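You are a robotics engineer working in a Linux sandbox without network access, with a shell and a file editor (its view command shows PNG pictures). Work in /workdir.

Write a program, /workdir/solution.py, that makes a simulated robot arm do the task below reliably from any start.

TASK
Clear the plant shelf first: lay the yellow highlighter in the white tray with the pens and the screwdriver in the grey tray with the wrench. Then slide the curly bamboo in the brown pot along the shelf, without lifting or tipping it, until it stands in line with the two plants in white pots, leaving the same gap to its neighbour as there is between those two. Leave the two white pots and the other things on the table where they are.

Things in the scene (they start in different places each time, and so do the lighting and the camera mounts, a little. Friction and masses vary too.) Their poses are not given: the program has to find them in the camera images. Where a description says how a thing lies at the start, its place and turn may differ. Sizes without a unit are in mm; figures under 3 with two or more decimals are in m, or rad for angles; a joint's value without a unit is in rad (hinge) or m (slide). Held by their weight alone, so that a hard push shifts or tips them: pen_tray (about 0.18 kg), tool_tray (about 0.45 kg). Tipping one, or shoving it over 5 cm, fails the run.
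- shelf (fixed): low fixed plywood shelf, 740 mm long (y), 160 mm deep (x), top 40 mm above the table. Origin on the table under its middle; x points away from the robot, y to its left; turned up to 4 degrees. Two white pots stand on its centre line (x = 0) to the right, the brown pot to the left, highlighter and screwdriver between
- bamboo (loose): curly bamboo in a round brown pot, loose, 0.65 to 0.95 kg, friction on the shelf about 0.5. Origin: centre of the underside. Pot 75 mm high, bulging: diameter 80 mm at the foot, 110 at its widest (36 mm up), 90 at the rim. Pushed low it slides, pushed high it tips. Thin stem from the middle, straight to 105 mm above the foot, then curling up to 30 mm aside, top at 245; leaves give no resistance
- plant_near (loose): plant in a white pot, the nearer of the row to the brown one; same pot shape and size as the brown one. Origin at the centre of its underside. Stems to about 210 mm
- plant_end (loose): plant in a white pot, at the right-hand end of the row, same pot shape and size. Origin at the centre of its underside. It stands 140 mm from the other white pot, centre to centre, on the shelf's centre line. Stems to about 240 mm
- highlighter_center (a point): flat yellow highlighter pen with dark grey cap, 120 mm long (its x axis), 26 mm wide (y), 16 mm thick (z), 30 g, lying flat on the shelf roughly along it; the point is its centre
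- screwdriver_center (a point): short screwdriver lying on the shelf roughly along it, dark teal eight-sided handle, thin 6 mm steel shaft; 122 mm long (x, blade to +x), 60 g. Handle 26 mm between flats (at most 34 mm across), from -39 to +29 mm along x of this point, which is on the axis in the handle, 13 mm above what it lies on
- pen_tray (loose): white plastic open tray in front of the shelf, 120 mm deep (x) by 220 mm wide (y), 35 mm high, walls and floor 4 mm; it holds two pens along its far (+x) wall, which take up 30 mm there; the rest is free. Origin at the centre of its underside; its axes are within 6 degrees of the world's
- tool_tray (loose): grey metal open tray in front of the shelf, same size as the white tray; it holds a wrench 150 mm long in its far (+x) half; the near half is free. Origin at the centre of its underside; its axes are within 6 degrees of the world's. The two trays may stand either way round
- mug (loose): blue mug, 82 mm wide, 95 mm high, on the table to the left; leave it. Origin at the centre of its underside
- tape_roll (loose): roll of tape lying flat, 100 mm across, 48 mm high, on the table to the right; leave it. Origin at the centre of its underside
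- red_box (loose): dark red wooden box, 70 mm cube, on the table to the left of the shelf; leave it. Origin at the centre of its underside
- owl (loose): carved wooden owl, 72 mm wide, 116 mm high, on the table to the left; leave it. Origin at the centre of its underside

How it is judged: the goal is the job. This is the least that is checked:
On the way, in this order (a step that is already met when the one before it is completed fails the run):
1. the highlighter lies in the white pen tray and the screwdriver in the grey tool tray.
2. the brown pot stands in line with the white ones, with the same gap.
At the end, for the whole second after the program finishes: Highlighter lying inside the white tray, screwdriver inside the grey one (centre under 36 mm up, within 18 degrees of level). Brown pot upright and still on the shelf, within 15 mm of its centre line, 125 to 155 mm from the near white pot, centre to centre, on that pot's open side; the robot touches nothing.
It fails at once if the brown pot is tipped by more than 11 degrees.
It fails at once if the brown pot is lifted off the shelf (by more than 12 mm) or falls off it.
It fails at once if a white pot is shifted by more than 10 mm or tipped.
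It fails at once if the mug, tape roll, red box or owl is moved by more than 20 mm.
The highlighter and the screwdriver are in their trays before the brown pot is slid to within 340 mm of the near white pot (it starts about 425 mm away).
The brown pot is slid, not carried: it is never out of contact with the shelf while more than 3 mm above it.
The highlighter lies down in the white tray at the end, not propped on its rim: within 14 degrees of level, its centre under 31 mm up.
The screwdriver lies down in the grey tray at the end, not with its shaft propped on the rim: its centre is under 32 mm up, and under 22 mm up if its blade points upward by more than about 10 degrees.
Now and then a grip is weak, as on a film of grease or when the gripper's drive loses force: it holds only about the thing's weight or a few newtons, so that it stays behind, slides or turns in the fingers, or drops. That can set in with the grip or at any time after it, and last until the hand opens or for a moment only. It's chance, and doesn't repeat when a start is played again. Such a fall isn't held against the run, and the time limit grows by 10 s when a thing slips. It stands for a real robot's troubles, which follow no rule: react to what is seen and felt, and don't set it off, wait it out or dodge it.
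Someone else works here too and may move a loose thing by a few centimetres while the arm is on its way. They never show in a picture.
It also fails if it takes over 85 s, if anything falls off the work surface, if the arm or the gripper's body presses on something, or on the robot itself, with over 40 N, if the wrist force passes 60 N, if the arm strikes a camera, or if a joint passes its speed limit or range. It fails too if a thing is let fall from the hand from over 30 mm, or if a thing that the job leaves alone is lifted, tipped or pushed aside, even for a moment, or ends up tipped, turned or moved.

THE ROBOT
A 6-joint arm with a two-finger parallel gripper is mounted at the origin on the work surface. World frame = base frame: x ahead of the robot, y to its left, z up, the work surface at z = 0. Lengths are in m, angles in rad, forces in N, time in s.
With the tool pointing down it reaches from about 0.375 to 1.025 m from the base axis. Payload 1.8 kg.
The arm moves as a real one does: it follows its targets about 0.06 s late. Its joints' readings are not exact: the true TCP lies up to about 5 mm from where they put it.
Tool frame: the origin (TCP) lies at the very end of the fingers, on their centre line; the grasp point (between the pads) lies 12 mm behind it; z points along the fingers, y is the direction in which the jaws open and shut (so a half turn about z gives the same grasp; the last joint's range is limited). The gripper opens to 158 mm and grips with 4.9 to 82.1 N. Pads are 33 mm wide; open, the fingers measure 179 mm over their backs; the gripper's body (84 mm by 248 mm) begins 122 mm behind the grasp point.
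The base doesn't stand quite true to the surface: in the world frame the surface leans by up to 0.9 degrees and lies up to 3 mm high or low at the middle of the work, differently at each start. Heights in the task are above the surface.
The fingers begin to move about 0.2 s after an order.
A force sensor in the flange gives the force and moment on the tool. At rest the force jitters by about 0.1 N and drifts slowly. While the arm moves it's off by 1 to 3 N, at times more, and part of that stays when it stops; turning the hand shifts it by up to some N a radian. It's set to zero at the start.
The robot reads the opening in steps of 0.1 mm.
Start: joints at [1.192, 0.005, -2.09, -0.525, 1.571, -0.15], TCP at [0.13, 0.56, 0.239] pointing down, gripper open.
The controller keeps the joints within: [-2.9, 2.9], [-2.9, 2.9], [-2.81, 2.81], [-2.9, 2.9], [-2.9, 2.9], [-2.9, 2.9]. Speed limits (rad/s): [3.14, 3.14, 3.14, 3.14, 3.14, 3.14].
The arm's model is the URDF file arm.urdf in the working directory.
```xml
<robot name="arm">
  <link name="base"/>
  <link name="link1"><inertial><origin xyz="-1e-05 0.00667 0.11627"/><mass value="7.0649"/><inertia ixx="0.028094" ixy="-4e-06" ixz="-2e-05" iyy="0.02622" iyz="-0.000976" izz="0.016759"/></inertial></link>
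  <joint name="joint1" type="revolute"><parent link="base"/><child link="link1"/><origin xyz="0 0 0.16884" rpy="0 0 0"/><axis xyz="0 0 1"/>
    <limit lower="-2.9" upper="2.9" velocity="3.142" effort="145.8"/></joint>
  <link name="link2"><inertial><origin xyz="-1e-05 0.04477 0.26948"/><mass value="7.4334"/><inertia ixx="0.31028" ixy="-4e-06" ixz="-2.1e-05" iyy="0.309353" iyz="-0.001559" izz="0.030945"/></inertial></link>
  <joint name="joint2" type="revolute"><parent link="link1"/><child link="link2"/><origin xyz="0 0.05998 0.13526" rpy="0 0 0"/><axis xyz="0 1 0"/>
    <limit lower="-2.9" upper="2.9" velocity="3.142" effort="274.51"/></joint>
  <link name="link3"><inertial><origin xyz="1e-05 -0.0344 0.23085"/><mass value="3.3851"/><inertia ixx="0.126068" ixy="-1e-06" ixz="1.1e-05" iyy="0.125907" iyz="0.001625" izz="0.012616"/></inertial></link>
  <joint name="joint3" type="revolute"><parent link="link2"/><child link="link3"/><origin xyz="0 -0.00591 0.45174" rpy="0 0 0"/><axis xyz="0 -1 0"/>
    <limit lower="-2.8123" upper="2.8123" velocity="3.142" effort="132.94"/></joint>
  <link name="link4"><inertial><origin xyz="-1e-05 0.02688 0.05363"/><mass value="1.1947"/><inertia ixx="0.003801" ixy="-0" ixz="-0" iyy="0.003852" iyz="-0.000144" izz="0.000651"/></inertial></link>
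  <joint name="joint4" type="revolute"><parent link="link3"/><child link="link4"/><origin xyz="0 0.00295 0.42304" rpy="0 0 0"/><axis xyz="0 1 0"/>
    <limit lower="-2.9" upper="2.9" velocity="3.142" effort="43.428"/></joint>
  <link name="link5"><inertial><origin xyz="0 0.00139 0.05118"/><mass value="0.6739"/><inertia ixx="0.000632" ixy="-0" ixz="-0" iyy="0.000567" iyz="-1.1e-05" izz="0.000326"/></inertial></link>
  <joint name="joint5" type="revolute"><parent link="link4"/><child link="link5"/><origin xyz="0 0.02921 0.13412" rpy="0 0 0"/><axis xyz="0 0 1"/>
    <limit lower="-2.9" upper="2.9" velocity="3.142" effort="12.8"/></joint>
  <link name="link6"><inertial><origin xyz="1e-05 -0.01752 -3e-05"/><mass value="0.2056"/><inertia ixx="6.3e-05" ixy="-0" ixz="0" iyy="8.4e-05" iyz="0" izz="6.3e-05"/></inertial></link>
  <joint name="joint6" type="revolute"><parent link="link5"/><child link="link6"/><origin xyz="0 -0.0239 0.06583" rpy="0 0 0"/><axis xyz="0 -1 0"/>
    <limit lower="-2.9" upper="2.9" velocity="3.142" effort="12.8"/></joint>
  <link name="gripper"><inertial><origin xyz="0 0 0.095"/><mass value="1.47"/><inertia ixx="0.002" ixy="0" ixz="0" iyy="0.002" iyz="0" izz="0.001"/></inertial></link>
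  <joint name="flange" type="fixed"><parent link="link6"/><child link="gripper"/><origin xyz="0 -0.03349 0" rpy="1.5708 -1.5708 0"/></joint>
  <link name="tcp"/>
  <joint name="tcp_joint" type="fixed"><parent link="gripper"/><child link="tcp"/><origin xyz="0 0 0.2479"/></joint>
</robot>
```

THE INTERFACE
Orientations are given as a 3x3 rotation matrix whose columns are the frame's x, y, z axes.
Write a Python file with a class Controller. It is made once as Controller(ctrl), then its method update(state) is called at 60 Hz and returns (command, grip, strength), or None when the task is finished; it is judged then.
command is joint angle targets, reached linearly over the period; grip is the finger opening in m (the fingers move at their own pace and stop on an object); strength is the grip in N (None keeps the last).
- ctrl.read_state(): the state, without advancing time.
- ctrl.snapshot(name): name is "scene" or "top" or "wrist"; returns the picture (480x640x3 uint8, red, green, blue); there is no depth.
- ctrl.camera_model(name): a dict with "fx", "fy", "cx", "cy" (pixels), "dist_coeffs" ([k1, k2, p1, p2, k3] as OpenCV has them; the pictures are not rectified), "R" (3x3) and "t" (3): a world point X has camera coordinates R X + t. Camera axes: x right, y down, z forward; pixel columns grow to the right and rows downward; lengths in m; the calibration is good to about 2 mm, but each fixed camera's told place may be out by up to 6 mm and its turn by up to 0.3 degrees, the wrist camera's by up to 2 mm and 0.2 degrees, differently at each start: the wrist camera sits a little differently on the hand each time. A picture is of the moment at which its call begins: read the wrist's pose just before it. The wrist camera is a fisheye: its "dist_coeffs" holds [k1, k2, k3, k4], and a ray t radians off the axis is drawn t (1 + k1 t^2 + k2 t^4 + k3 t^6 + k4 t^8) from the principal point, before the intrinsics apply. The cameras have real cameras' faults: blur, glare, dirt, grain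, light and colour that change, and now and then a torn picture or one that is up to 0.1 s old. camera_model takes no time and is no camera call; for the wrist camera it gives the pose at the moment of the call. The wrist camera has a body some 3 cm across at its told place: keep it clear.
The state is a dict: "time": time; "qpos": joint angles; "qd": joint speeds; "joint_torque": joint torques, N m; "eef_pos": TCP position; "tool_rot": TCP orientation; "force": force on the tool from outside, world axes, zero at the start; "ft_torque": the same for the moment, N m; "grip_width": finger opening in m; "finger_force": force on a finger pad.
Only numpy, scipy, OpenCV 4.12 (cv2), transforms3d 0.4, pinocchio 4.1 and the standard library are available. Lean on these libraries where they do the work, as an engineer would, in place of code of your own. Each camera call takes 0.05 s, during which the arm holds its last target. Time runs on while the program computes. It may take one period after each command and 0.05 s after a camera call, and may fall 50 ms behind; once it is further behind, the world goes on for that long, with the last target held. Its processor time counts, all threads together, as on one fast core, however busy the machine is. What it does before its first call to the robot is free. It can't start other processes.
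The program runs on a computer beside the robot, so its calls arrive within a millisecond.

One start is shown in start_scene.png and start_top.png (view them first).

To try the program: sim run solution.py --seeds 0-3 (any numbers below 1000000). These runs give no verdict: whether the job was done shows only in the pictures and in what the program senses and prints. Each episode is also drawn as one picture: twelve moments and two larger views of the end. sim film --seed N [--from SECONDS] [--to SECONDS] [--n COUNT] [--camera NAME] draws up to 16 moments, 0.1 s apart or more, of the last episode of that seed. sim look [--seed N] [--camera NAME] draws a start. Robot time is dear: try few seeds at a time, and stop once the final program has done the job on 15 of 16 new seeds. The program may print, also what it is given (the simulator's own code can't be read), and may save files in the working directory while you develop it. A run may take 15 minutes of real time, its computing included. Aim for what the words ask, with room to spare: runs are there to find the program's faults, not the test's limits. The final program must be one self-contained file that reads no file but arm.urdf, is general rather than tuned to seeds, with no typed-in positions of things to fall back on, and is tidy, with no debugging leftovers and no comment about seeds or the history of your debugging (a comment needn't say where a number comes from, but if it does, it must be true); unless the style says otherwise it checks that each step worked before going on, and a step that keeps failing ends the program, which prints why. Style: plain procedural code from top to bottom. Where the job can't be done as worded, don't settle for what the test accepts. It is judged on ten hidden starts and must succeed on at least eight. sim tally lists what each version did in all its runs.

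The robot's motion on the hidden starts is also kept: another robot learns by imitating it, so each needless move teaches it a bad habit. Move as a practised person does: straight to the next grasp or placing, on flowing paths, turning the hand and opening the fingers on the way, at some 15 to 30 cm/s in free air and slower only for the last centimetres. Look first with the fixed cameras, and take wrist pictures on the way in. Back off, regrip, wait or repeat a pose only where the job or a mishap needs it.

View /workdir/start_scene.png

View /workdir/start_top.png

```bash
cd /workdir; ls -la; sim --help; sim run --help; sim look --help; sim film --help; nproc; which python python3; python3 -c "import matplotlib"
```

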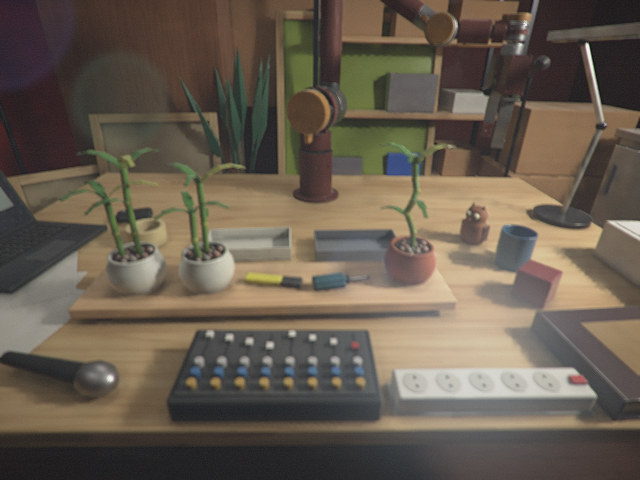

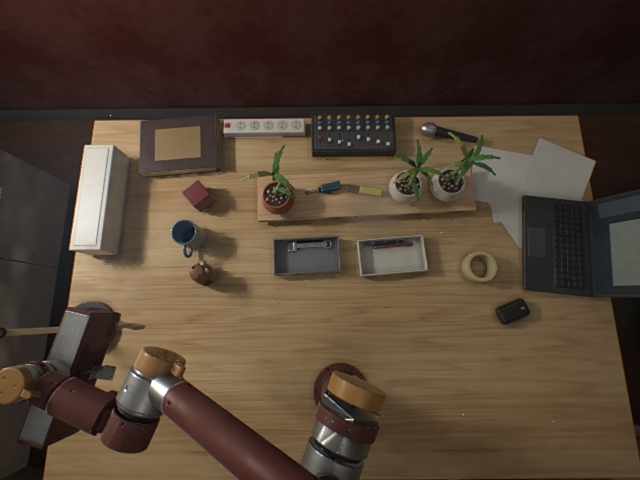

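```text
total 776
drwxr-xr-x  3 agent agent   4096 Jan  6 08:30 .
drwxr-xr-x 23 root  root    4096 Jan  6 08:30 ..
-rw-r--r--  1 agent agent   3046 Jan  1  1970 arm.urdf
drwxr-xr-x  2 agent agent   4096 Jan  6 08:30 pics
-rw-r--r--  1 agent agent 440780 Jan  1  1970 start_scene.png
-rw-r--r--  1 agent agent 331828 Jan  1  1970 start_top.png
usage: sim [-h] {run,look,film,tally} ...

positional arguments:
  {run,look,film,tally}

options:
  -h, --help            show this help message and exit
usage: sim run [-h] [--seeds SEEDS] [--film] program

positional arguments:
  program

options:
  -h, --help     show this help message and exit
  --seeds SEEDS
  --film
usage: sim look [-h] [--seed SEED] [--camera CAMERA]

options:
  -h, --help       show this help message and exit
  --seed SEED
  --camera CAMERA
usage: sim film [-h] [--seed SEED] [--from START] [--to STOP] [--n N]
                [--camera CAMERA]

options:
  -h, --help       show this help message and exit
  --seed SEED
  --from START
  --to STOP
  --n N
  --camera CAMERA
4
/bin/python
/bin/python3
Traceback (most recent call last):
  File "<string>", line 1, in <module>
    import matplotlib
ModuleNotFoundError: No module named 'matplotlib'
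```

```bash
cd /workdir; mkdir -p data; cat > cap.py <<'E'
import numpy as np, pickle, time, os
class Controller:
    def __init__(s, ctrl):
        s.c=ctrl
    def update(s, st):
        d={'st':st}
        for n in ['top','scene','wrist']:
            d[n+'_m']=s.c.camera_model(n)
            d[n]=[s.c.snapshot(n) for _ in range(3 if n!='wrist' else 1)]
        print(st, {n:d[n+'_m'] for n in ['top','scene','wrist']}, os.getcwd())
        pickle.dump(d,open('/workdir/data/cap_%d.pkl'%time.time_ns(),'wb'))
        return None
E
time sim run cap.py --seeds 0; ls data pics; cat arm.urdf | head -3
```

```text
seed 0: ran (1.65 s)
  peaks (forces smoothed over 0.04 s; joint_speed as a share of its limit): {'wrist_N': 0.1, 'joint_speed': 0.0}
  printed:
    {'time': 0.0, 'qpos': array([ 1.19249835,  0.00551213, -2.09048312, -0.51836215,  1.57087391,
           -0.15052824]), 'qd': array([-0.00206112, -0.00055833, -0.00056793, -0.00121386, -0.00539135,
            0.00018182]), 'joint_torque': array([ 1.15606704e-02, -3.84865321e+01,  3.08231608e+01, -5.49314295e+00,
           -1.74068791e-02,  6.27024616e-03]), 'eef_pos': array([0.1290286 , 0.55818391, 0.23707731]), 'tool_rot': array([[ 0.22579692,  0.97417093, -0.00259717],
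           [ 0.97415102, -0.22580917, -0.00632467],
           [-0.00674777, -0.00110194, -0.99997663]]), 'force': array([0., 0., 0.]), 'ft_torque': array([-3.63879715e-05, -5.11990384e-04,  3.09708308e-04]), 'finger_force': 0.0, 'grip_width': 0.15785000000000002} {'top': {'fx': 351.73333333333335, 'fy': 351.73333333333335, 'cx': 324.14000000000004, 'cy': 235.19333333333336, 'dist_coeffs': array([0., 0., 0., 0., 0.]), 'R': array([[-0.02502325, -0.99963111, -0.01055804],
           [-0.97660742,  0.02670047, -0.21336595],
           [ 0.21356915,  0.00497195, -0.9769153 ]]), 't': array([0.03151802, 0.50395438, 1.09823649])}, 'scene': {'fx': 366.35, 'fy': 366.46, 'cx': 321.98, 'cy': 233.03, 'dist_coeffs': array([-0.0326 ,  0.03686, -0.00016, -0.00024, -0.01284]), 'R': array([[ 0.03947419,  0.99911086,  0.01480797],
           [ 0.47848241, -0.0058904 , -0.87807738],
           [-0.87720942,  0.04174675, -0.47828949]]), 't': array([-0.05350092, -0.18258559,  1.35417614])}, 'wrist': {'fx': 213.9, 'fy': 214.26, 'cx': 331.92, 'cy': 242.73, 'dist_coeffs': array([-0.01834, -0.00674,  0.00143, -0.0001 ]), 'R': array([[ 0.97409649, -0.22612937, -0.00123647],
           [-0.22086913, -0.95258141,  0.20929759],
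           [-0.04850617, -0.20360295, -0.97785121]]), 't': array([-0.02352814,  0.53263914,  0.58800359])}} /workdir
1 run
data:
cap_1799224338751157035.pkl

pics:
<robot name="arm">
  <link name="base"/>
  <link name="link1"><inertial><origin xyz="-1e-05 0.00667 0.11627"/><mass value="7.0649"/><inertia ixx="0.028094" ixy="-4e-06" ixz="-2e-05" iyy="0.02622" iyz="-0.000976" izz="0.016759"/></inertial></link>

real	0m3.882s
user	0m0.019s
sys	0m0.004s
```

```bash
cd /workdir; sed -i '/print(st/d' cap.py; sed -i 's/range(3 if n!=.wrist. else 1)/range(2 if n!="wrist" else 1)/' cap.py; time sim run cap.py --seeds 1-11 | tail -8; ls data pics
cat > mont.py <<'E'
import pickle,glob,cv2,numpy as np
D=[pickle.load(open(f,'rb')) for f in sorted(glob.glob('data/cap_*'))]
for n,(x0,x1,y0,y1) in dict(top=(200,540,110,310),scene=(30,530,120,340)).items():
    T=[cv2.resize(d[n][0][y0:y1,x0:x1,::-1],None,fx=1.8 if n=='top' else 1.25,fy=1.8 if n=='top' else 1.25,interpolation=cv2.INTER_CUBIC) for d in D]
    cv2.imwrite('pics/m_%s.png'%n,np.vstack([np.hstack(T[i:i+3]) for i in range(0,12,3)]))
cv2.imwrite('pics/w.png',D[0]['wrist'][0][...,::-1])
for d in D:
    print([(-d[n+'_m']['R'].T@d[n+'_m']['t']).round(3) for n in ['top','scene']], d['st']['tool_rot'].T@(-d['wrist_m']['R'].T@d['wrist_m']['t']-d['st']['eef_pos']))
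print(d['st']['tool_rot'].T@d['wrist_m']['R'].T)
E
python mont.py
```

```text
  peaks (forces smoothed over 0.04 s; joint_speed as a share of its limit): {'wrist_N': 0.71, 'joint_speed': 0.0}
seed 9: ran (1.55 s)
  peaks (forces smoothed over 0.04 s; joint_speed as a share of its limit): {'wrist_N': 2.51, 'joint_speed': 0.01}
seed 10: ran (1.55 s)
  peaks (forces smoothed over 0.04 s; joint_speed as a share of its limit): {'wrist_N': 2.51, 'joint_speed': 0.01}
seed 11: ran (1.55 s)
  peaks (forces smoothed over 0.04 s; joint_speed as a share of its limit): {'wrist_N': 0.24, 'joint_speed': 0.0}
11 run
data:
cap_1799224338751157035.pkl
cap_1799224352548375193.pkl
cap_1799224352765401649.pkl
cap_1799224352846647307.pkl
cap_1799224352987913548.pkl
cap_1799224356896059063.pkl
cap_1799224357000150818.pkl
cap_1799224357030707969.pkl
cap_1799224357031725850.pkl
cap_1799224360238432724.pkl
cap_1799224360310160775.pkl
cap_1799224360469998949.pkl

pics:
[array([0.258, 0.013, 1.181]), array([ 1.277, -0.004,  0.488])] [ 0.06946991  0.02441055 -0.2268945 ]
[array([0.248, 0.037, 1.206]), array([1.295, 0.003, 0.472])] [ 0.06946451  0.02446365 -0.22689107]
[array([0.255, 0.034, 1.203]), array([ 1.286, -0.023,  0.439])] [ 0.06935961  0.02449012 -0.22643767]
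[array([0.253, 0.024, 1.206]), array([1.297, 0.017, 0.469])] [ 0.06935978  0.02449019 -0.22644041]
[array([0.247, 0.028, 1.199]), array([ 1.289, -0.011,  0.482])] [ 0.06936032  0.02447668 -0.22644056]
[array([0.23 , 0.009, 1.182]), array([ 1.266, -0.021,  0.454])] [ 0.06948279  0.02450438 -0.2268691 ]
[array([0.252, 0.029, 1.189]), array([ 1.284, -0.019,  0.472])] [ 0.06935744  0.02448491 -0.22642547]
[array([0.291, 0.015, 1.197]), array([ 1.284, -0.009,  0.473])] [ 0.06936306  0.02447784 -0.2264279 ]
[array([0.277, 0.043, 1.197]), array([ 1.312e+00, -1.000e-03,  4.430e-01])] [ 0.06940881  0.02449272 -0.22671732]
[array([0.263, 0.039, 1.205]), array([1.289, 0.009, 0.45 ])] [ 0.06935529  0.02449672 -0.2264222 ]
[array([0.241, 0.031, 1.206]), array([1.269, 0.019, 0.473])] [ 0.06948433  0.02451975 -0.2268742 ]
[array([0.29 , 0.018, 1.212]), array([1.286, 0.002, 0.464])] [ 0.06935711  0.02449004 -0.22645067]
[[-4.48324604e-04 -9.79073096e-01 -2.03508409e-01]
 [ 9.99999894e-01 -4.17968933e-04 -1.92141541e-04]
 [ 1.03060421e-04 -2.03508473e-01  9.79073179e-01]]

real	0m11.972s
user	0m0.023s
sys	0m0.002s
```

View /workdir/pics/m_top.png

View /workdir/pics/m_scene.png

View /workdir/pics/w.png

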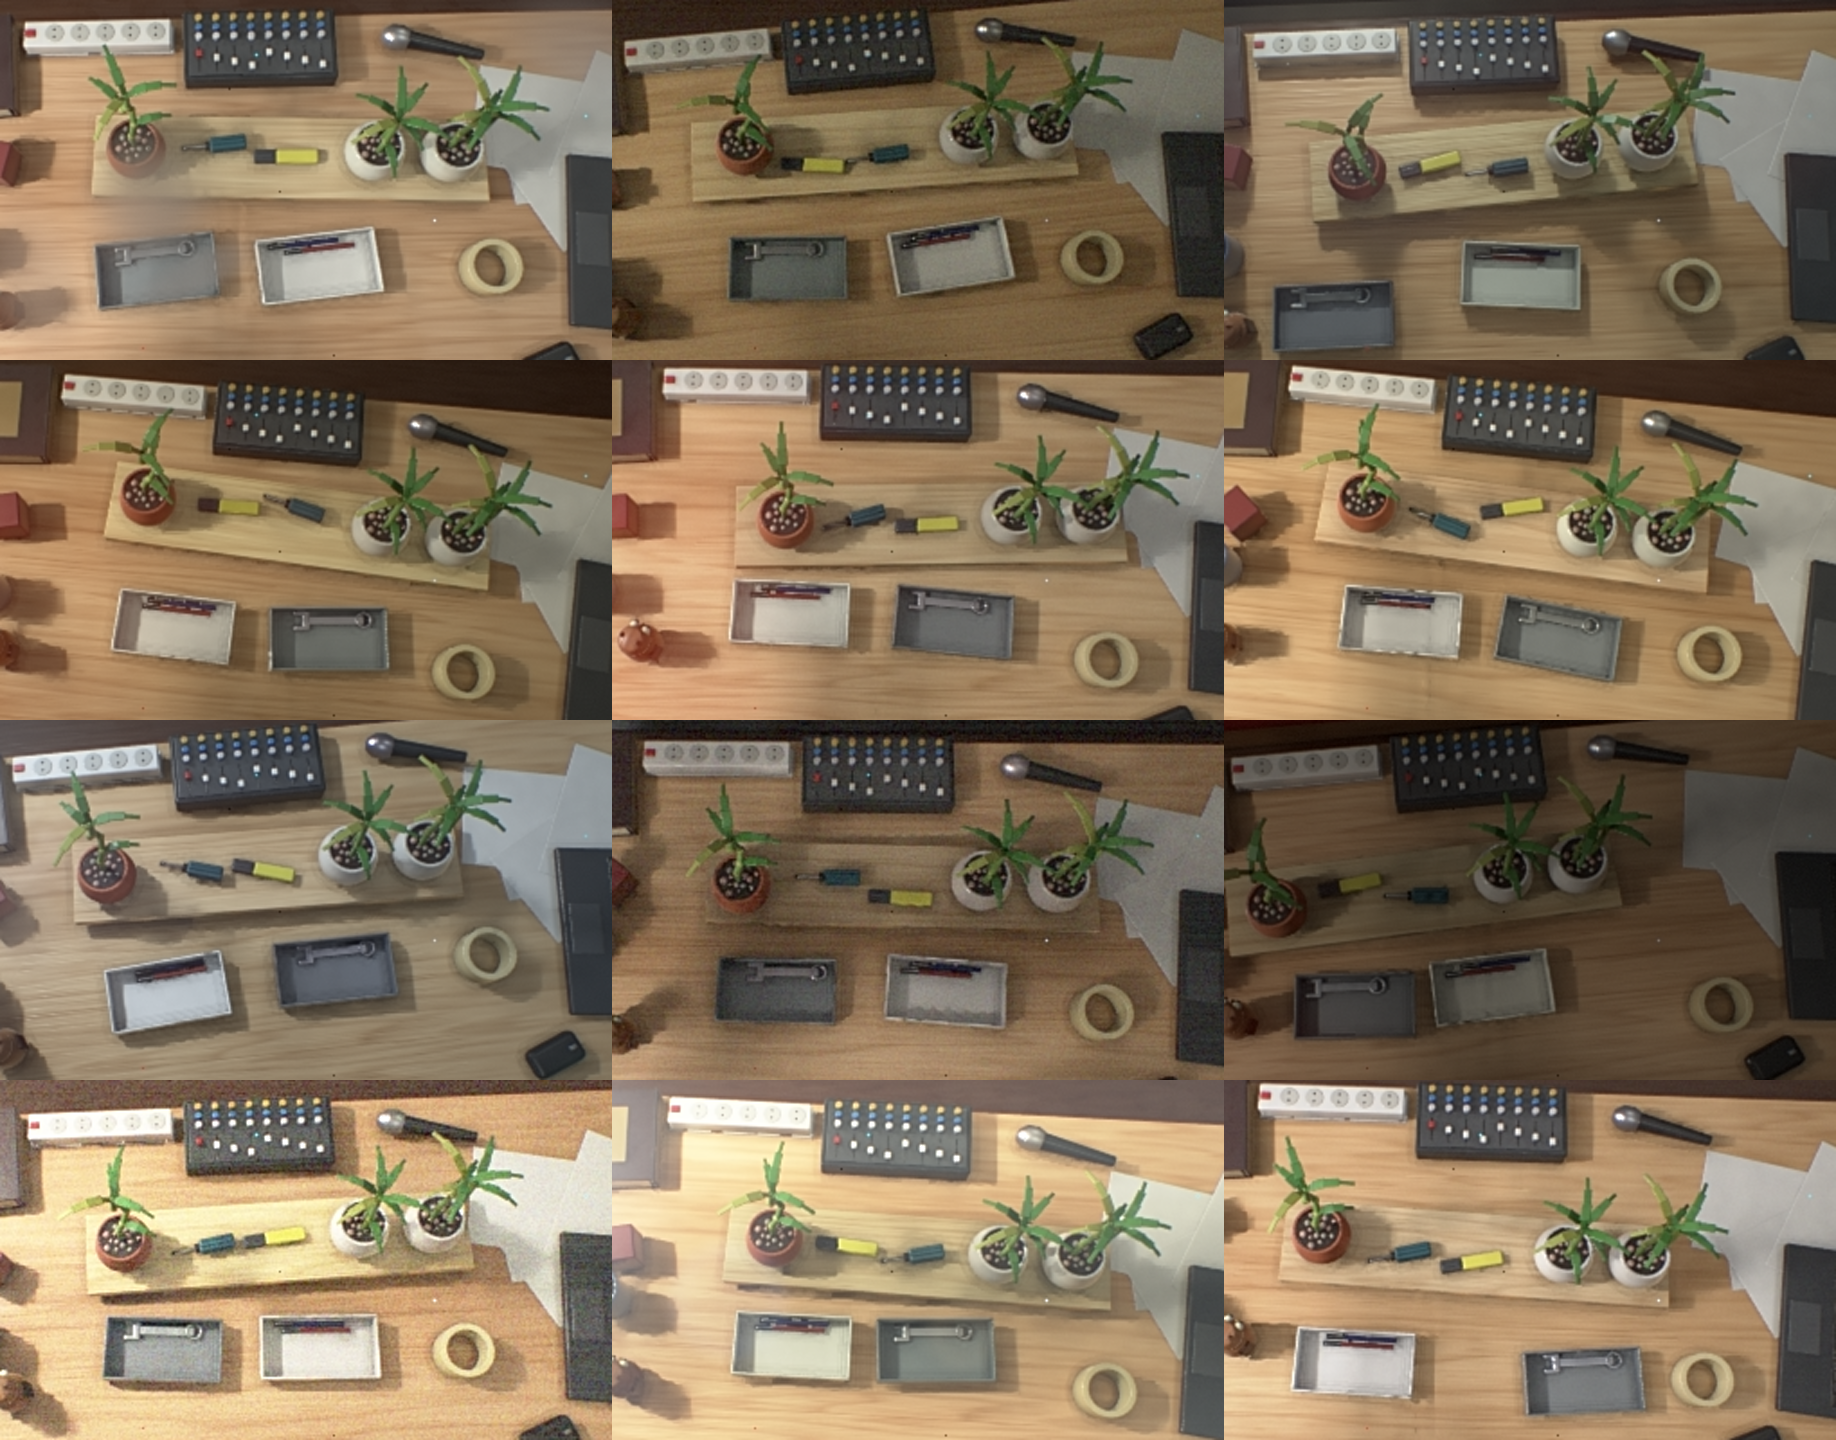

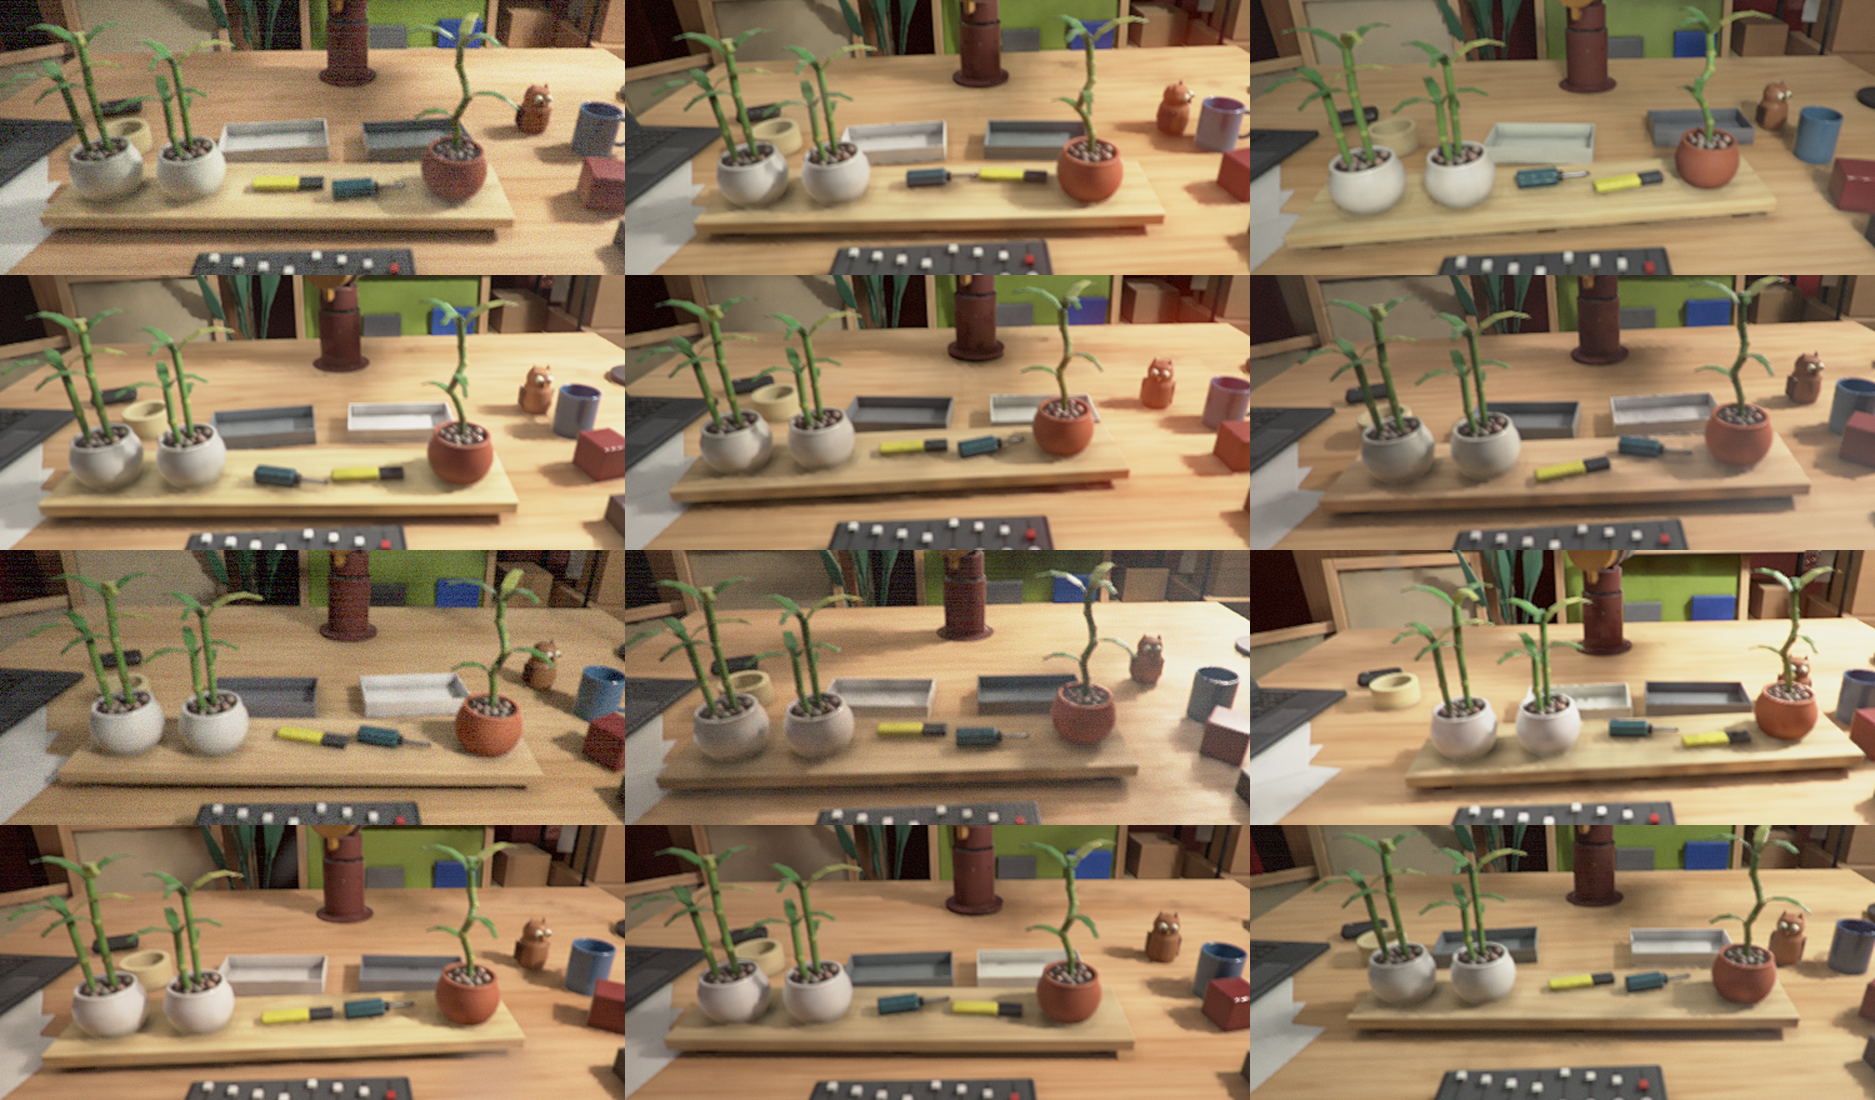

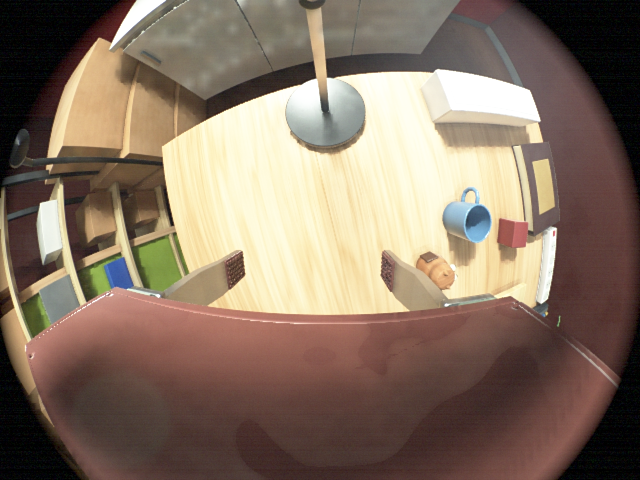

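```bash
cd /workdir; cat > ortho.py <<'E'
import pickle,glob,cv2,numpy as np
D=[pickle.load(open(f,'rb')) for f in sorted(glob.glob('data/cap_*'))]
def ortho(img,m,z,res=.002):
    xs=np.arange(.9,.35,-res); ys=np.arange(.5,-.5,-res)
    X,Y=np.meshgrid(xs,ys,indexing='ij'); P=np.stack([X,Y,X*0+z],-1)@m['R'].T+m['t']
    return cv2.remap(img,(P[...,0]/P[...,2]*m['fx']+m['cx']).astype('f4'),(P[...,1]/P[...,2]*m['fy']+m['cy']).astype('f4'),cv2.INTER_CUBIC)
rows=[]
for i in [0,1,2,4,7,8,9,10]:
    d=D[i]; o=ortho(d['top'][0],d['top_m'],.04)
    l=np.log(cv2.GaussianBlur(o.astype('f4'),(0,0),1)+8); l-=np.median(l[100:].reshape(-1,3),0)
    f=[(l[...,1]-l[...,2]),(l[...,1]-l[...,0]),l[...,2]-l[...,0]]
    o=o[...,::-1].copy()
    for k in range(0,500,50): o[:4,k]=255
    for k in range(0,275,50): o[k,:4]=255
    rows.append(np.hstack([o]+[cv2.cvtColor(np.clip(128+150*a,0,255).astype('u1'),cv2.COLOR_GRAY2BGR) for a in f]))
cv2.imwrite('pics/o.png',np.vstack(rows))
E
python ortho.py
```

View /workdir/pics/o.png

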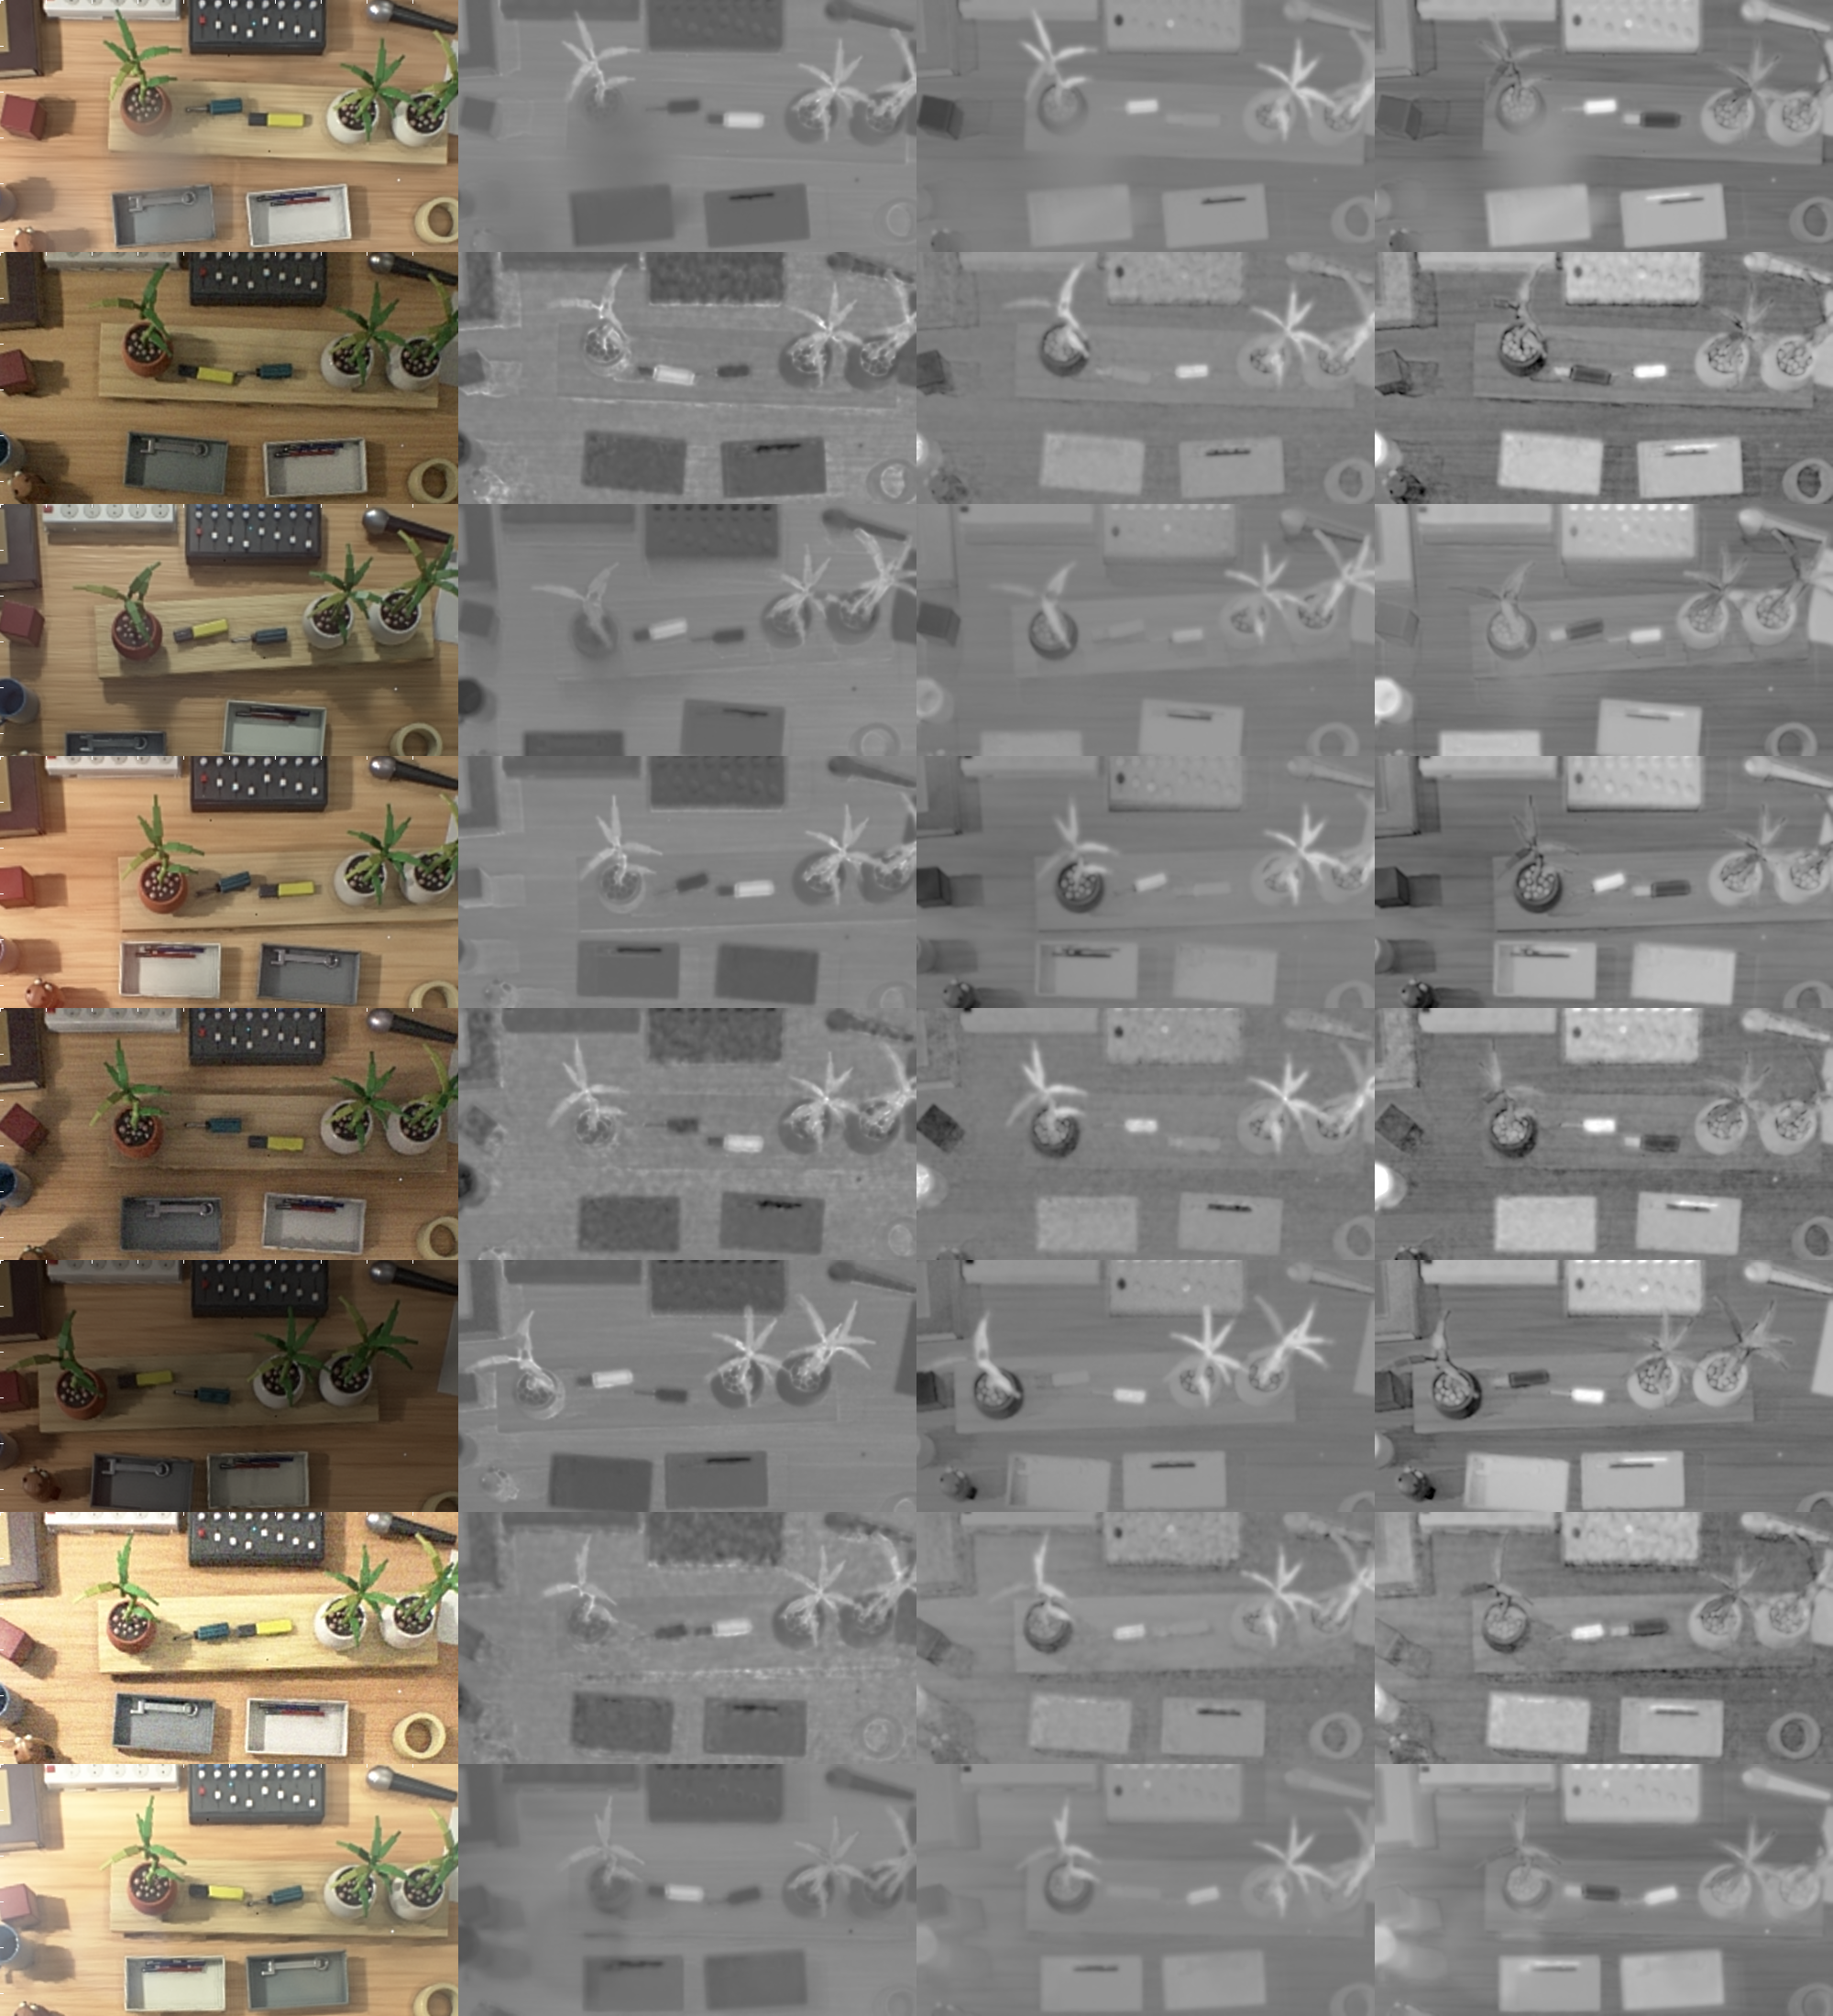

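```bash
cd /workdir; cat > zoom.py <<'E'
import pickle,glob,cv2,numpy as np
D=[pickle.load(open(f,'rb')) for f in sorted(glob.glob('data/cap_*'))]
rows=[]
for i in [0,2,5,9]:
    d=D[i]; o=cv2.resize(d['scene'][0][180:320,40:480],None,fx=1.4,fy=1.4,interpolation=cv2.INTER_CUBIC)
    l=np.log(cv2.GaussianBlur(o.astype('f4'),(0,0),1)+8); l-=np.median(l.reshape(-1,3),0)
    f=[(l[...,0]-l[...,1]),l[...,2]-l[...,0]]
    rows.append(np.hstack([o[...,::-1]]+[cv2.cvtColor(np.clip(128+150*a,0,255).astype('u1'),cv2.COLOR_GRAY2BGR) for a in f]))
a=np.vstack(rows)
d=D[4]
b=np.hstack([cv2.resize(d['top'][0][140:240,250:480,::-1],None,fx=4,fy=4,interpolation=cv2.INTER_CUBIC),cv2.resize(d['scene'][0][210:310,60:290,::-1],None,fx=4,fy=4,interpolation=cv2.INTER_CUBIC)])
cv2.imwrite('pics/o.png',np.vstack([a[:,:1840],b]))
for d in D: print([round(float(np.abs(d[n][0].astype(int)-d[n][1]).mean()),1) for n in ['top','scene']])
E
python zoom.py
```

View /workdir/pics/o.png

```text
[0.6, 16.5]
[4.0, 2.6]
[1.4, 3.2]
[4.0, 5.2]
[3.6, 2.9]
[0.9, 1.8]
[0.9, 11.5]
[5.8, 7.1]
[3.7, 1.7]
[7.3, 3.3]
[19.6, 1.8]
[3.3, 2.9]
```

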